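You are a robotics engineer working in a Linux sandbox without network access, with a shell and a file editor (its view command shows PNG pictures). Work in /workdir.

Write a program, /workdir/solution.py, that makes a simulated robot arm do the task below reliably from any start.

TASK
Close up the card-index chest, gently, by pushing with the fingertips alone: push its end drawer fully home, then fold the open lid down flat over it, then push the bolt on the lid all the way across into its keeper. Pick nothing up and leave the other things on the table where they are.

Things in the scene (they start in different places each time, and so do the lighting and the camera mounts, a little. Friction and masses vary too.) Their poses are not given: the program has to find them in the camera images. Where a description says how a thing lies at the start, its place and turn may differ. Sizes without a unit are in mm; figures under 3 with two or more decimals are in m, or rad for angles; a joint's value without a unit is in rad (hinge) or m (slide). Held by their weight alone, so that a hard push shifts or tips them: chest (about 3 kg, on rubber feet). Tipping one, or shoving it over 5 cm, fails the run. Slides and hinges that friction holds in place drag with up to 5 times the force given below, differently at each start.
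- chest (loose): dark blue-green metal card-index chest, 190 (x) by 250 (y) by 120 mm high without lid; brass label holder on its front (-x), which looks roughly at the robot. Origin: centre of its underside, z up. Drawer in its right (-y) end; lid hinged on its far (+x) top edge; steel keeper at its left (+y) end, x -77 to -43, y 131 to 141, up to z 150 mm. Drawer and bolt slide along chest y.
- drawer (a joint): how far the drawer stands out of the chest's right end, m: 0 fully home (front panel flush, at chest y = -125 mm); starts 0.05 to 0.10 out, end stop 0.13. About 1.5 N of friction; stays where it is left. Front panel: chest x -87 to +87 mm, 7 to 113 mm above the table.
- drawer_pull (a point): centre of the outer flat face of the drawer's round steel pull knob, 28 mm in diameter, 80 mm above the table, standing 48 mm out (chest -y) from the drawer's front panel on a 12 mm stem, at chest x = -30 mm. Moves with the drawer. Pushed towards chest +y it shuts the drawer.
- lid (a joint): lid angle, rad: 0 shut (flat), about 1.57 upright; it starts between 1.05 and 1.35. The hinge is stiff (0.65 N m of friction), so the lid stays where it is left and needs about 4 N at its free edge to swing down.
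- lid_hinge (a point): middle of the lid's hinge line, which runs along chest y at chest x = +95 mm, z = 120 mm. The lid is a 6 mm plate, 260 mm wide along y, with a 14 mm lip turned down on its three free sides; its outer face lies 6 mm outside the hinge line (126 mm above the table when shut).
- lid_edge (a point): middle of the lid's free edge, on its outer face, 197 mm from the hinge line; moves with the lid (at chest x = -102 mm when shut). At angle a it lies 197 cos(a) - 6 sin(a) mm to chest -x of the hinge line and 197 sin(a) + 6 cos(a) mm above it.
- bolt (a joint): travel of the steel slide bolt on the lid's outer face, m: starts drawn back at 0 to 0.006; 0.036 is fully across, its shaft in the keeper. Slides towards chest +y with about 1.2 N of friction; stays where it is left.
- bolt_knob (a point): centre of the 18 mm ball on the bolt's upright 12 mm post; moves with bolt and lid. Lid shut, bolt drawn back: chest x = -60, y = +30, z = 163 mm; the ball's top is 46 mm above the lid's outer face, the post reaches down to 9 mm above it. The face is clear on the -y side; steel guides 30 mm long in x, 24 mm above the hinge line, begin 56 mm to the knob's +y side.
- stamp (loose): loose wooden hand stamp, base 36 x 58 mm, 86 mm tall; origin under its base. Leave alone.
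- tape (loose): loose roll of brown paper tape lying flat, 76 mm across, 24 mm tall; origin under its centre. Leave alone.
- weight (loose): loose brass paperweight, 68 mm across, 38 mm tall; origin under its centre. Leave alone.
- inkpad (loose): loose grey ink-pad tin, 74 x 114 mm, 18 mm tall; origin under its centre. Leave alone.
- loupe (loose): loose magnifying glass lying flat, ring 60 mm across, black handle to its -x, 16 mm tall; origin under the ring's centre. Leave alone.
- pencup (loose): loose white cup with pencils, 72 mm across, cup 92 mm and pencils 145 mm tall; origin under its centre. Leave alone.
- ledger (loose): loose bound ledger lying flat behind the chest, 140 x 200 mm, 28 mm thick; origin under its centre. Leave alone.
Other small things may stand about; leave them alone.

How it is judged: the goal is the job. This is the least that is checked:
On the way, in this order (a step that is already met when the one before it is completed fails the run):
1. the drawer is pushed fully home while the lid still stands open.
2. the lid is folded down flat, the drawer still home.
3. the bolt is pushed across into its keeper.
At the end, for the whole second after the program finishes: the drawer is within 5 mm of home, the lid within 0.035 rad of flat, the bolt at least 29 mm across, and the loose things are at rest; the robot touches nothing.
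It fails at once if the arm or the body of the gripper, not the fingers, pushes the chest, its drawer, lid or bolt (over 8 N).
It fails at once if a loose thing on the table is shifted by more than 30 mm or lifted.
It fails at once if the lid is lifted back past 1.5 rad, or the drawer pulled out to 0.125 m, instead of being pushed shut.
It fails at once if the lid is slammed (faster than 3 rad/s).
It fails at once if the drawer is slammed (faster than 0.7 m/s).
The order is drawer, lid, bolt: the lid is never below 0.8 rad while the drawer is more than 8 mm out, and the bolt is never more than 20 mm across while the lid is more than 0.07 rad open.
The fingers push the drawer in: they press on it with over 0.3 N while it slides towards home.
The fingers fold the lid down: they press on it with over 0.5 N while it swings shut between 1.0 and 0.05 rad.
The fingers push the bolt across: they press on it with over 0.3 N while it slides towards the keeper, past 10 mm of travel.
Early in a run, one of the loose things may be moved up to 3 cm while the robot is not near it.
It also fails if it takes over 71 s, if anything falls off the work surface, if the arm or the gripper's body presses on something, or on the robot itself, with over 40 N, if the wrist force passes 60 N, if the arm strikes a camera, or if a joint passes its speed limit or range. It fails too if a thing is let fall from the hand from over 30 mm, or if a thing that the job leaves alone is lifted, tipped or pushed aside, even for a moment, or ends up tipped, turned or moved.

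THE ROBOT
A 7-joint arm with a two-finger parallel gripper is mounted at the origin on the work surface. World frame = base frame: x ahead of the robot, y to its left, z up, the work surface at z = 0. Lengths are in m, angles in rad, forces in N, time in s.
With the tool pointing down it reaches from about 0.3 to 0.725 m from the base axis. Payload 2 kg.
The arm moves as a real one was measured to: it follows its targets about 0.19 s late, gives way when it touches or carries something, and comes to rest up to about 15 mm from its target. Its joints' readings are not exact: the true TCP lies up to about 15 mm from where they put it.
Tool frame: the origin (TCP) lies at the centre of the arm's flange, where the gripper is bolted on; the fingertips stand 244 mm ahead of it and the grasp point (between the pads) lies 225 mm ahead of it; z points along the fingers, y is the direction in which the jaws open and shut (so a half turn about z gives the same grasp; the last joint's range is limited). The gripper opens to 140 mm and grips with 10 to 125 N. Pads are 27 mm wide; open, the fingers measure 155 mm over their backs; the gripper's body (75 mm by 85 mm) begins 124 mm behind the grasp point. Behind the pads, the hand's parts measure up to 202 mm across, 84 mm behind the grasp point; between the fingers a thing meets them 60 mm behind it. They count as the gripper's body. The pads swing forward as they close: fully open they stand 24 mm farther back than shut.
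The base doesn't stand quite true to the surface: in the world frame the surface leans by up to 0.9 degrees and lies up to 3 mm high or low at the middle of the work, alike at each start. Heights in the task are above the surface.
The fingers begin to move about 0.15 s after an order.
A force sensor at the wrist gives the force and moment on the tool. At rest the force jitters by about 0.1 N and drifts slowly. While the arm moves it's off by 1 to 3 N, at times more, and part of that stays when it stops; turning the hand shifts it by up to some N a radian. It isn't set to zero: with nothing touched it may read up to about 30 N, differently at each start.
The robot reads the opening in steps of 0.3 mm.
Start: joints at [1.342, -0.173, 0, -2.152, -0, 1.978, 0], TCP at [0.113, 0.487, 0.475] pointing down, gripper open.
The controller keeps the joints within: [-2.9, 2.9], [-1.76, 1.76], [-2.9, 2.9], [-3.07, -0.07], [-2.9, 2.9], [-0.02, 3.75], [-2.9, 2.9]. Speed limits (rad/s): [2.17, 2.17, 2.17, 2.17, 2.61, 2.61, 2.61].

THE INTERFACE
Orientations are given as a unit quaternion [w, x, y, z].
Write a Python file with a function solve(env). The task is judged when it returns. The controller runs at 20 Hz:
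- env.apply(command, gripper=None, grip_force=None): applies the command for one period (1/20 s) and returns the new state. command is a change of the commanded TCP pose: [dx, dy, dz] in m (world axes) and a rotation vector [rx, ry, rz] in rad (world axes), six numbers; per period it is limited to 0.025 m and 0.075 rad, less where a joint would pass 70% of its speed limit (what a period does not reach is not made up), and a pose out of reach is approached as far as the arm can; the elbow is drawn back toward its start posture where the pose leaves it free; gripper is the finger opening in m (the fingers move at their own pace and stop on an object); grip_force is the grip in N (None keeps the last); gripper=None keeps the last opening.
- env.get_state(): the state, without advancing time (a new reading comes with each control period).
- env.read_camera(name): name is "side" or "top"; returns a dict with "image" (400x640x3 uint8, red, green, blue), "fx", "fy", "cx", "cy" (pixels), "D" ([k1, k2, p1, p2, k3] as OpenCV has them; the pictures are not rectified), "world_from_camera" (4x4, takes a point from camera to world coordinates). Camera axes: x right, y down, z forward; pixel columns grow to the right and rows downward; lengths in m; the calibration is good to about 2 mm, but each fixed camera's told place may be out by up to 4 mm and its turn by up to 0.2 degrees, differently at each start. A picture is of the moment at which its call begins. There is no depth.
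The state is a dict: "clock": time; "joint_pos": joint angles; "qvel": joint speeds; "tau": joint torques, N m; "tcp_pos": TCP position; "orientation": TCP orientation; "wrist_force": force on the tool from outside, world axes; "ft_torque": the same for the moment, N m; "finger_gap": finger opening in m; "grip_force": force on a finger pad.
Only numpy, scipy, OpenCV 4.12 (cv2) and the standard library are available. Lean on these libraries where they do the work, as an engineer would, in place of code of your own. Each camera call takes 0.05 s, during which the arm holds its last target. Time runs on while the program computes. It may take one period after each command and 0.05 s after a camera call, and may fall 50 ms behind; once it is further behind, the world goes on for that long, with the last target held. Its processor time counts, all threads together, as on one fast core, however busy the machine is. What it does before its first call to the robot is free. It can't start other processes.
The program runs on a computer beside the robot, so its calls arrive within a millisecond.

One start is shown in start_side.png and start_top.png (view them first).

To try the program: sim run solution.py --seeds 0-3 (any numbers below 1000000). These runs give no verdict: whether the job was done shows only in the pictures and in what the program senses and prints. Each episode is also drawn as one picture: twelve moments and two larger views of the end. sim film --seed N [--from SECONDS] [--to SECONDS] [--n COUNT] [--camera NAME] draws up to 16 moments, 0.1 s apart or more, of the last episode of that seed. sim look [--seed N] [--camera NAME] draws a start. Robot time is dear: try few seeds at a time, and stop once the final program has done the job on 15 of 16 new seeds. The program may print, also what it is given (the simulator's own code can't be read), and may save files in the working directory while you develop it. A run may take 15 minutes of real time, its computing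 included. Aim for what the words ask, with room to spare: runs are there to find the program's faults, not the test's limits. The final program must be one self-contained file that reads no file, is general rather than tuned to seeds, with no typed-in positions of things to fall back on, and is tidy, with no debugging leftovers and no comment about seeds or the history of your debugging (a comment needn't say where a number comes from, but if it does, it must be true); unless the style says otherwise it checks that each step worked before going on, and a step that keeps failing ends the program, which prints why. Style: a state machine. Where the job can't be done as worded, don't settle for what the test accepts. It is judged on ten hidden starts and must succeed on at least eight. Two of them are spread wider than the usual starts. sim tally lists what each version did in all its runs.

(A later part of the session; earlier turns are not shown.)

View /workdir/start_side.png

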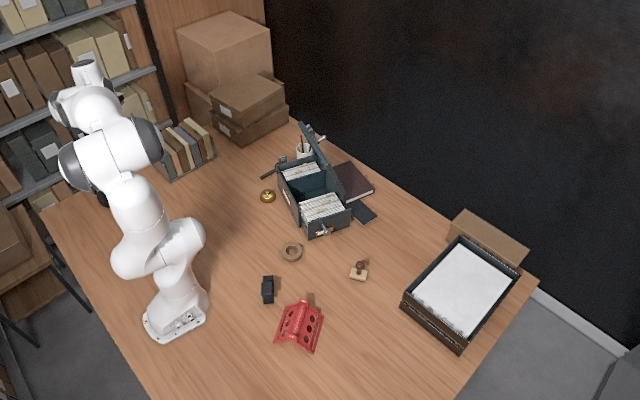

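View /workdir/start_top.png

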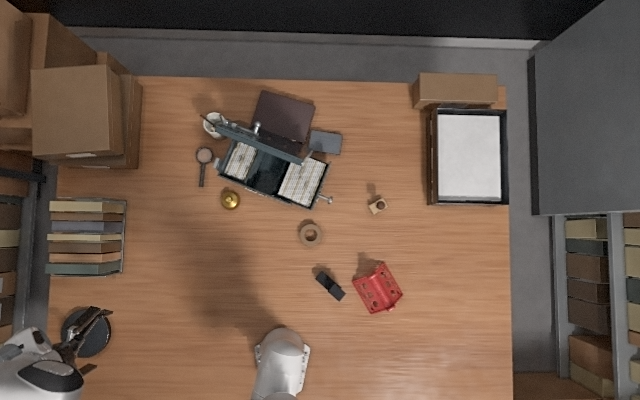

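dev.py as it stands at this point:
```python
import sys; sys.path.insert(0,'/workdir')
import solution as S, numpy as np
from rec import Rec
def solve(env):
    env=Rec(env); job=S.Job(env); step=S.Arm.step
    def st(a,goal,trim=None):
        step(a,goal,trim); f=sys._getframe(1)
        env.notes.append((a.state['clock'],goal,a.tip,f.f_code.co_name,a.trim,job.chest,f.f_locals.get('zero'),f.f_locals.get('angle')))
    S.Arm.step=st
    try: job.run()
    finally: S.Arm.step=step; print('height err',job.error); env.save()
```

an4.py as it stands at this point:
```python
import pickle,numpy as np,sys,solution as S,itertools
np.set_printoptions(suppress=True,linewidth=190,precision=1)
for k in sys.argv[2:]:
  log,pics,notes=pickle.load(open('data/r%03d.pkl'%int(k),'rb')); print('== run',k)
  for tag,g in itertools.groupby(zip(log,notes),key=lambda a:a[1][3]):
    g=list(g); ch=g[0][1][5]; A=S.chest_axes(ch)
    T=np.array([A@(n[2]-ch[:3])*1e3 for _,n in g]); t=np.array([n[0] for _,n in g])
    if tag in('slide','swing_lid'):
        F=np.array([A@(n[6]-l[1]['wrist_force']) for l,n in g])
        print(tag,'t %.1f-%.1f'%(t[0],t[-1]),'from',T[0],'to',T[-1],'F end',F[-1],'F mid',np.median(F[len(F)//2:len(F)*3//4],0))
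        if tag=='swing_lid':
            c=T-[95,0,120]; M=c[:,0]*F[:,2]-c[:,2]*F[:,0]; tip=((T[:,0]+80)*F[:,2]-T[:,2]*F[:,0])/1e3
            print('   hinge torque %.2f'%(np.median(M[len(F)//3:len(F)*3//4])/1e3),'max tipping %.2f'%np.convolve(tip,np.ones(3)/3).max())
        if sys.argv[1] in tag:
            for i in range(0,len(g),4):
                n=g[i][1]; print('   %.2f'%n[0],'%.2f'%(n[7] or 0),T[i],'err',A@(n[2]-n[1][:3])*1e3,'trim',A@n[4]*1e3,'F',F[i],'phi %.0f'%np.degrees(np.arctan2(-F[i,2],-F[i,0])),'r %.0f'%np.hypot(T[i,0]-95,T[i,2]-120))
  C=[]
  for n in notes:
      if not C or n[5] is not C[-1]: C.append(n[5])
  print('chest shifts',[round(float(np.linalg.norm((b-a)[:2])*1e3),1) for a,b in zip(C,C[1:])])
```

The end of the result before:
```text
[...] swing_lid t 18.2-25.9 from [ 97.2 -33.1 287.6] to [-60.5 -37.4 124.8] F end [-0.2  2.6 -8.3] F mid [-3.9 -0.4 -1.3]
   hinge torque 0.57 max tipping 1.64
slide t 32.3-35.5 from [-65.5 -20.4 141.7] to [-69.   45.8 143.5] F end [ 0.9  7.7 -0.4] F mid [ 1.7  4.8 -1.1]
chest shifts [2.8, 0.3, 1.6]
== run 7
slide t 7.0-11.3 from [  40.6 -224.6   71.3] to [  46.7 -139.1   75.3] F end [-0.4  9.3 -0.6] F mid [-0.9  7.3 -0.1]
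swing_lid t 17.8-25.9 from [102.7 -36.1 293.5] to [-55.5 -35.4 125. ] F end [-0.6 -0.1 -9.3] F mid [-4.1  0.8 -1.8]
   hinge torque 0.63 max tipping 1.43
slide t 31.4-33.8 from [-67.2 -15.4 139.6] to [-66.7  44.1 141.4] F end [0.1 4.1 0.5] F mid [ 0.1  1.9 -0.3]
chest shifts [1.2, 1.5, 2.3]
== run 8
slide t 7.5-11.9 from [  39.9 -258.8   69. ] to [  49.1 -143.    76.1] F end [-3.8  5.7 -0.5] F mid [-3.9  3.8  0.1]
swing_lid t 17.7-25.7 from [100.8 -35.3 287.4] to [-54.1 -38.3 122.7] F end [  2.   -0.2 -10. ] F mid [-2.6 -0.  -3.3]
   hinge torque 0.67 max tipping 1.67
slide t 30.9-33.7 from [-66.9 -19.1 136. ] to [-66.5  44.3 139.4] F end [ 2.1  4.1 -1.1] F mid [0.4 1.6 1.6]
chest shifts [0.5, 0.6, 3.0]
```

```bash
cd /workdir; sim run dev.py --seeds 100-107 | grep -v drawn; python3 an4.py none $(seq 9 16); sim film --seed 101 --from 17 --to 35 --n 12 --camera side
```

```text
seed 100: ran (38.67 s, 0.77 s of it while the program computed)
  peaks (forces smoothed over 0.04 s; joint_speed as a share of its limit): {'wrist_N': 11.12, 'joint_speed': 0.56}
  printed:
      5.7 s  chest at x 0.505, y 0.182, turned -0.20; drawer 82 mm out, lid at 1.06 rad
     13.4 s  drawer home (seen at -2.1 mm)
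     27.3 s  lid flat (seen at 0.044 rad)
     37.1 s  bolt across (seen at 33 mm)
     37.1 s  the chest is closed and bolted
    height err [ 0.          0.2236193  -3.40347914]
    saved 12
seed 101: ran (38.25 s, 0.9 s of it while the program computed)
  peaks (forces smoothed over 0.04 s; joint_speed as a share of its limit): {'wrist_N': 7.94, 'joint_speed': 0.52}
  printed:
      6.0 s  chest at x 0.570, y -0.067, turned -0.45; drawer 66 mm out, lid at 1.19 rad
     13.8 s  drawer home (seen at -1.6 mm)
     27.8 s  lid flat (seen at -0.012 rad)
     36.7 s  bolt across (seen at 34 mm)
     36.7 s  the chest is closed and bolted
    height err [ 0.         -5.84711988 -1.06382691]
    saved 11
seed 102: ran (37.87 s, 1.07 s of it while the program computed)
  peaks (forces smoothed over 0.04 s; joint_speed as a share of its limit): {'wrist_N': 10.92, 'joint_speed': 0.52}
  printed:
      6.0 s  chest at x 0.568, y 0.127, turned -0.30; drawer 66 mm out, lid at 1.09 rad
     13.0 s  drawer home (seen at -0.7 mm)
     26.8 s  lid flat (seen at -0.030 rad)
     36.3 s  bolt across (seen at 36 mm)
     36.3 s  the chest is closed and bolted
    height err [ 0.         -7.82878209 -2.2206774 ]
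    saved 9
seed 103: ran (36.8 s, 1.2 s of it while the program computed)
  peaks (forces smoothed over 0.04 s; joint_speed as a share of its limit): {'wrist_N': 11.89, 'joint_speed': 0.52}
  printed:
      5.6 s  chest at x 0.543, y 0.117, turned 0.16; drawer 80 mm out, lid at 1.14 rad
     12.9 s  drawer home (seen at -2.5 mm)
     27.1 s  lid flat (seen at 0.007 rad)
     35.2 s  bolt across (seen at 36 mm)
     35.2 s  the chest is closed and bolted
    height err [  0.         -13.10493922  -1.15498466]
    saved 10
seed 104: ran (39.19 s, 0.79 s of it while the program computed)
  peaks (forces smoothed over 0.04 s; joint_speed as a share of its limit): {'wrist_N': 7.74, 'joint_speed': 0.55}
  printed:
      5.9 s  chest at x 0.527, y 0.082, turned -0.42; drawer 85 mm out, lid at 1.20 rad
     13.5 s  drawer home (seen at -2.1 mm)
     27.8 s  lid flat (seen at -0.013 rad)
     37.6 s  bolt across (seen at 35 mm)
     37.6 s  the chest is closed and bolted
    height err [ 0.         -4.3050893  -1.93637593]
    saved 13
seed 105: ran (39.14 s, 0.94 s of it while the program computed)
  peaks (forces smoothed over 0.04 s; joint_speed as a share of its limit): {'wrist_N': 11.85, 'joint_speed': 0.52}
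  printed:
      5.8 s  chest at x 0.532, y 0.192, turned -0.23; drawer 73 mm out, lid at 1.25 rad
     13.0 s  drawer home (seen at -2.4 mm)
     28.1 s  lid flat (seen at -0.021 rad)
     37.6 s  bolt across (seen at 35 mm)
     37.6 s  the chest is closed and bolted
    height err [ 0.         -8.27701124 -2.82425671]
    saved 16
seed 106: ran (37.69 s, 0.94 s of it while the program computed)
  peaks (forces smoothed over 0.04 s; joint_speed as a share of its limit): {'wrist_N': 8.48, 'joint_speed': 0.52}
  printed:
      5.5 s  chest at x 0.588, y -0.052, turned -0.03; drawer 63 mm out, lid at 1.36 rad
     13.2 s  drawer home (seen at -2.8 mm)
     27.8 s  lid flat (seen at 0.008 rad)
     36.1 s  bolt across (seen at 35 mm)
     36.1 s  the chest is closed and bolted
    height err [ 0.         -3.33276972 -0.06117858]
    saved 15
seed 107: ran (37.72 s, 0.92 s of it while the program computed)
  peaks (forces smoothed over 0.04 s; joint_speed as a share of its limit): {'wrist_N': 10.61, 'joint_speed': 0.53}
  printed:
      5.6 s  chest at x 0.492, y 0.092, turned -0.04; drawer 52 mm out, lid at 1.16 rad
     12.7 s  drawer home (seen at -5.6 mm)
     26.9 s  lid flat (seen at 0.016 rad)
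     36.2 s  bolt across (seen at 32 mm)
     36.2 s  the chest is closed and bolted
    height err [ 0.         -4.17605748 -2.43741042]
    saved 14
8 run
== run 9
slide t 8.0-11.4 from [  39.6 -236.2   67.4] to [  50.3 -146.3   74.8] F end [ 1.1  7.1 -1.4] F mid [-1.1  5.2  1.6]
swing_lid t 17.1-24.1 from [ 77.1 -32.6 284.8] to [-52.5 -38.8 123.8] F end [  1.3   1.  -10.2] F mid [-2.2  0.1 -3.9]
   hinge torque 0.71 max tipping 1.27
slide t 30.4-33.5 from [-66.3 -22.  141.1] to [-68.2  45.1 141.8] F end [ 0.5  5.9 -0.3] F mid [ 1.5  4.1 -0.9]
chest shifts [1.7, 2.1, 1.5]
== run 10
slide t 7.5-11.3 from [  39.5 -248.1   69.9] to [  49.  -151.6   74.4] F end [-2.6  5.4 -0.5] F mid [-1.3  3.3 -0.1]
swing_lid t 17.1-24.7 from [ 80.8 -35.5 285.2] to [-52.7 -37.4 124.8] F end [  1.  -0. -11.] F mid [-4.4  0.3 -2.4]
   hinge torque 0.78 max tipping 1.46
slide t 30.1-32.9 from [-66.7 -27.2 138. ] to [-65.4  36.8 141.6] F end [-2.2  4.8  2.1] F mid [-1.5  1.8 -0.4]
chest shifts [0.3, 1.8, 2.0]
== run 11
slide t 8.5-12.2 from [  45.9 -235.1   74.8] to [  50.7 -144.3   75.9] F end [-0.9  6.1 -0.5] F mid [-1.3  4.1 -0.3]
swing_lid t 18.0-25.2 from [ 91.4 -34.4 286.6] to [-55.4 -39.5 124.9] F end [ -0.3   1.9 -12.6] F mid [-4.5 -0.4 -1.6]
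   hinge torque 0.66 max tipping 1.47
slide t 31.2-34.1 from [-65.9 -20.  141.9] to [-69.1  45.3 143.1] F end [ 1.1  5.8 -0.5] F mid [ 2.5  3.1 -1.4]
chest shifts [1.9, 0.8, 1.3]
== run 12
slide t 7.6-11.8 from [  39.2 -252.7   67.5] to [  46.1 -138.3   76. ] F end [-1.6  4.6 -0.5] F mid [-1.7  2.6  0.2]
swing_lid t 17.7-24.5 from [ 71.4 -33.  283.9] to [-52.5 -40.2 122.6] F end [  0.9   1.4 -10.3] F mid [-2.1  0.2 -3.4]
   hinge torque 0.63 max tipping 1.98
slide t 31.1-34.3 from [-65.5 -13.4 139.5] to [-64.2  58.8 138. ] F end [ 0.5  5.1 -0.6] F mid [ 1.4  2.8 -1.2]
chest shifts [1.0, 3.9, 5.6]
== run 13
slide t 7.9-11.9 from [  40.2 -255.3   67.9] to [  45.8 -142.8   76.1] F end [-0.4  4.4 -1.2] F mid [-2.2  2.4  0.1]
swing_lid t 17.8-25.1 from [ 94.9 -32.8 287.7] to [-52.2 -38.1 124.1] F end [ -0.2   1.  -11.8] F mid [-4.4 -0.2 -2.7]
   hinge torque 0.74 max tipping 1.52
slide t 31.7-34.8 from [-65.5 -17.8 141. ] to [-64.1  50.8 138.8] F end [0.9 3.4 0. ] F mid [ 1.2  1.9 -0.9]
chest shifts [0.6, 3.1, 2.3]
== run 14
slide t 7.6-11.1 from [  39.5 -221.8   67.8] to [  49.8 -142.7   75.6] F end [-0.   7.  -0.9] F mid [-0.3  4.6  0.1]
swing_lid t 16.8-24.5 from [ 85.4 -35.5 286.5] to [-52.2 -39.4 123.6] F end [ -0.7   0.4 -10.2] F mid [-4.8 -0.8 -1.9]
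   hinge torque 0.71 max tipping 1.69
slide t 30.4-33.7 from [-64.7 -18.  140.3] to [-70.1  47.5 139.9] F end [ 1.   6.4 -1.2] F mid [ 1.   3.4 -0.5]
chest shifts [0.6, 5.7, 5.1]
== run 15
slide t 7.5-11.5 from [  40.9 -231.5   71.2] to [  47.2 -141.8   74.8] F end [-0.   7.8 -0.3] F mid [-0.7  5.2  0.3]
swing_lid t 17.3-25.3 from [117.9 -37.4 286.5] to [-52.9 -37.5 125.9] F end [ -1.1   0.1 -13.5] F mid [-5.1  0.9 -1.5]
   hinge torque 0.66 max tipping 1.61
slide t 30.8-33.8 from [-66.6 -17.3 139.4] to [-66.5  45.8 142.4] F end [-0.2  5.8 -0.1] F mid [ 0.3  3.3 -0. ]
chest shifts [0.7, 0.9, 2.8]
== run 16
slide t 7.8-11.4 from [  39.5 -244.1   67.4] to [  47.7 -146.8   72.6] F end [ 1.4  7.7 -0.8] F mid [-0.3  5.   1.2]
swing_lid t 17.2-25.4 from [103.1 -32.7 288.2] to [-52.1 -38.7 123.2] F end [ -2.4   1.1 -10.5] F mid [-3.1 -0.3 -3.6]
   hinge torque 0.72 max tipping 1.46
slide t 32.0-34.7 from [-65.5 -22.2 140. ] to [-68.3  41.6 141.3] F end [ 0.4  5.7 -0.5] F mid [ 1.6  3.7 -1.1]
chest shifts [2.3, 1.4, 2.1]
picture: /workdir/pics/part_0_101.png
```

View /workdir/pics/part_0_101.png

```bash
cd /workdir; python3 ov.py 12 14; python3 an4.py slide 12 | tail -19;  python3 an4.py slide 14 | tail -19
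```

View /workdir/a.png

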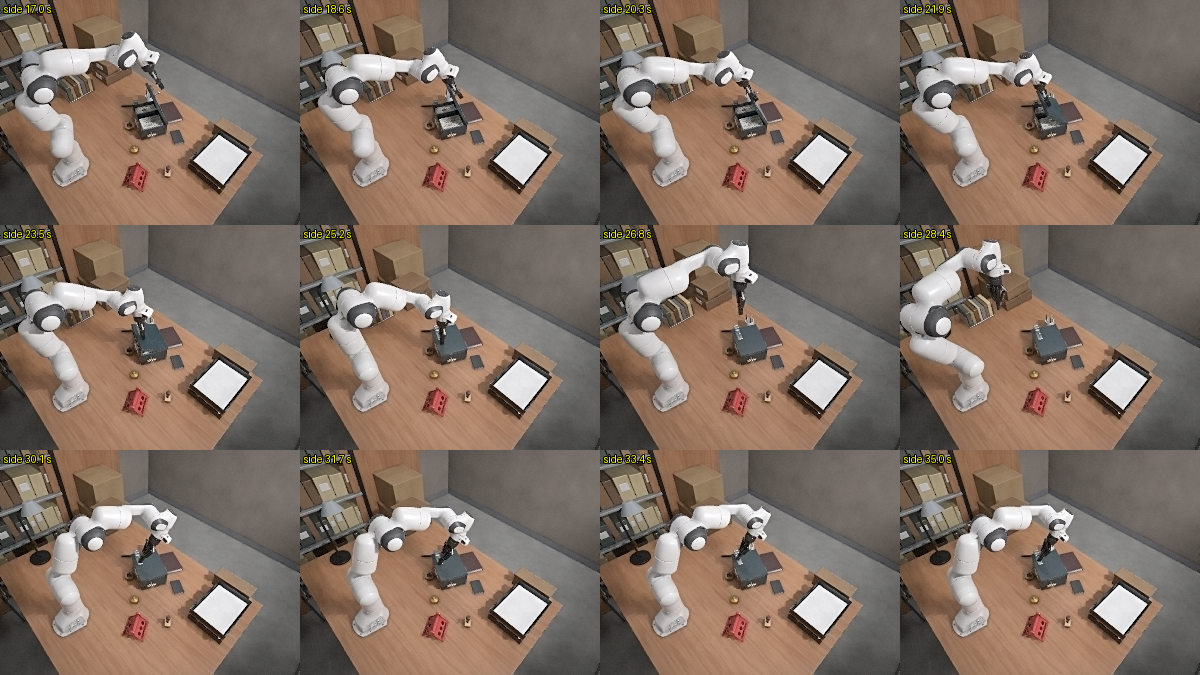

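```text
12 [ 0.504  0.182 -0.003 -0.194  0.081  1.064  0.305 -0.599 -0.55   1.132] 0.6
12 [ 0.505  0.182 -0.001 -0.198  0.082  1.064  0.456 -0.447 -0.679 -0.237] 0.54
12 [ 0.506  0.179  0.001 -0.204 -0.002  1.061  0.372  0.159 -0.055 -0.788] 0.52
12 [ 0.502  0.175 -0.    -0.197 -0.002  0.044 -0.122 -0.759 -0.561  0.873] 0.59
12 [ 0.502  0.175 -0.    -0.197 -0.002  0.044 -0.122 -0.759 -0.561  0.873] 0.59
14 [ 0.493  0.091 -0.003 -0.049  0.052  1.16   0.372 -0.802 -0.773  0.981] 0.64
14 [ 0.492  0.092 -0.002 -0.044  0.052  1.162  0.55  -0.801 -0.897  0.517] 0.63
14 [ 0.491  0.086  0.001 -0.056 -0.006  1.164  0.709 -0.916 -1.411  0.026] 0.62
14 [ 0.494  0.09   0.    -0.063 -0.005  0.016  0.519 -0.882 -1.202  0.319] 0.62
14 [ 0.494  0.09   0.    -0.063 -0.005  0.016  0.519 -0.882 -1.202  0.319] 0.61
slide t 31.1-34.3 from [-65.5 -13.4 139.5] to [-64.2  58.8 138. ] F end [ 0.5  5.1 -0.6] F mid [ 1.4  2.8 -1.2]
   31.06 0.00 [-65.5 -13.4 139.5] err [ 0.8 -0.9 -0.1] trim [ 0.  -3.9 -0.4] F [-0.1 -0.2  0.2] phi -51 r 162
   31.26 0.00 [-66.1 -12.  139.7] err [ 0.2 -6.5  0.1] trim [-0.2 -4.1 -0.4] F [0.  0.2 0.2] phi -104 r 162
   31.46 0.00 [-68.   -6.8 139.6] err [-1.7 -8.3 -0. ] trim [-0.  -3.4 -0.4] F [ 0.6  0.1 -0.2] phi 159 r 164
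   31.66 0.00 [-70.2  -1.2 139.5] err [-3.9 -9.6 -0.1] trim [ 0.9 -2.1 -0.4] F [ 0.2  0.8 -1.3] phi 97 r 166
   31.86 0.00 [-71.6   4.6 140.5] err [ -5.3 -10.9   0.9] trim [ 2.5 -0.3 -0.4] F [0.4 0.2 0.2] phi -155 r 168
   32.06 0.00 [-69.9  11.9 141.9] err [ -3.6 -10.5   2.3] trim [ 4.3  1.7 -1. ] F [0.3 0.6 0.1] phi -158 r 166
   32.26 0.00 [-66.8  19.8 140.6] err [-0.6 -8.6  1. ] trim [ 5.2  3.5 -1.7] F [ 0.9  0.2 -0.2] phi 167 r 163
   32.46 0.00 [-64.1  27.1 138.3] err [ 2.2 -6.4 -1.3] trim [ 5.   4.8 -1.8] F [ 1.   2.9 -1.6] phi 122 r 160
   32.66 0.00 [-64.   29.5 138.1] err [ 2.3 -8.  -1.5] trim [ 4.2  6.  -0.8] F [ 1.1  2.9 -2. ] phi 119 r 160
   32.86 0.00 [-64.   33.  138.1] err [ 2.3 -7.9 -1.5] trim [3.5 8.  0.1] F [ 1.   3.  -0.9] phi 139 r 160
   33.06 0.00 [-64.   37.4 138.1] err [ 2.3 -6.7 -1.5] trim [2.8 9.8 0.9] F [ 1.8  3.  -1.3] phi 145 r 160
   33.26 0.00 [-64.   41.5 138.1] err [ 2.2 -5.9 -1.5] trim [ 1.8 11.2  1.4] F [ 1.3  3.1 -0.2] phi 169 r 160
   33.46 0.00 [-64.   45.1 138.1] err [ 2.3 -5.5 -1.5] trim [ 1.2 12.4  1.8] F [ 1.1  2.3 -0.6] phi 152 r 160
   33.66 0.00 [-64.   48.6 138.1] err [ 2.3 -5.1 -1.5] trim [ 0.7 13.4  2. ] F [ 0.5  2.8 -0.5] phi 134 r 160
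   33.86 0.00 [-64.   52.6 138. ] err [ 2.2 -4.3 -1.6] trim [ 0.4 14.3  2.4] F [ 0.7  2.2 -0.4] phi 151 r 160
   34.06 0.00 [-64.1  56.5 138. ] err [ 2.2 -3.6 -1.6] trim [-0.1 14.9  2.4] F [ 0.5  3.3 -0.2] phi 156 r 160
   34.26 0.00 [-64.2  58.8 138. ] err [ 2.  -4.5 -1.6] trim [-0.2 15.3  2.7] F [ 0.2  5.  -0.6] phi 109 r 160
chest shifts [1.0, 3.9, 5.6]
slide t 30.4-33.7 from [-64.7 -18.  140.3] to [-70.1  47.5 139.9] F end [ 1.   6.4 -1.2] F mid [ 1.   3.4 -0.5]
   30.42 0.00 [-64.7 -18.  140.3] err [ 1.6 -1.1 -0.2] trim [  9.2 -11.7  -6.9] F [-0.2  0.1 -0.2] phi 43 r 161
   30.62 0.00 [-65.5 -16.6 140.8] err [ 0.8 -6.6  0.2] trim [  8.7 -11.8  -6.9] F [-0.2  0.3 -0.2] phi 47 r 162
   30.82 0.00 [-66.4 -11.2 140.7] err [-0.1 -8.3  0.2] trim [  8.6 -11.1  -7. ] F [0.7 0.1 0. ] phi -179 r 163
   31.02 0.00 [-67.2  -5.5 140.6] err [-0.9 -9.6  0. ] trim [ 8.7 -9.8 -7.1] F [0.2 0.5 0.2] phi -137 r 163
   31.22 0.00 [-68.    0.2 140.5] err [ -1.7 -10.8  -0.1] trim [ 9.1 -8.1 -7.1] F [ 0.4 -0.5 -0.6] phi 129 r 164
   31.42 0.00 [-68.9   6.  140.4] err [ -2.6 -12.   -0.2] trim [ 9.9 -5.9 -7. ] F [ 0.3 -0.2 -0.4] phi 130 r 165
   31.62 0.00 [-69.9  12.4 140.5] err [ -3.6 -11.6  -0.1] trim [11.  -3.3 -7. ] F [ 0.7  0.3 -0.2] phi 162 r 166
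   31.82 0.00 [-69.9  14.9 140.6] err [ -3.6 -11.8   0. ] trim [11.7 -0.5 -7.2] F [1.4 3.8 0.1] phi -175 r 166
   32.02 0.00 [-69.9  16.2 140.5] err [ -3.6 -10.4  -0. ] trim [11.   3.5 -7. ] F [ 1.2  3.4 -0.6] phi 153 r 166
   32.22 0.00 [-69.9  19.5 140.5] err [-3.6 -7.1 -0.1] trim [10.5  6.9 -6.8] F [ 0.7  3.6 -0.3] phi 153 r 166
   32.42 0.00 [-70.   23.5 140.4] err [-3.7 -7.7 -0.2] trim [10.1  8.9 -6.4] F [ 1.4  3.9 -0.5] phi 160 r 166
   32.62 0.00 [-70.1  29.3 140.3] err [-3.8 -5.6 -0.3] trim [ 9.5 10.4 -6.1] F [ 1.4  3.3 -0.5] phi 162 r 166
   32.82 0.00 [-70.1  34.8 140.2] err [-3.8 -3.3 -0.4] trim [ 9.  11.1 -5.9] F [ 1.1  3.2 -0. ] phi 180 r 166
   33.02 0.00 [-70.1  38.9 140.1] err [-3.8 -2.4 -0.5] trim [ 8.6 11.3 -6. ] F [ 0.6  3.3 -0.1] phi 168 r 166
   33.22 0.00 [-70.1  42.4 140. ] err [-3.8 -2.2 -0.5] trim [ 8.1 11.2 -5.9] F [ 1.3  3.  -0.6] phi 156 r 166
   33.42 0.00 [-70.1  45.6 140. ] err [-3.9 -2.1 -0.6] trim [ 7.7 11.1 -5.5] F [ 1.4  3.4 -0.6] phi 156 r 166
   33.62 0.00 [-70.1  47.5 139.9] err [-3.8 -3.4 -0.6] trim [ 6.9 11.1 -5. ] F [ 1.6  6.3 -1.3] phi 139 r 166
chest shifts [0.6, 5.7, 5.1]
```

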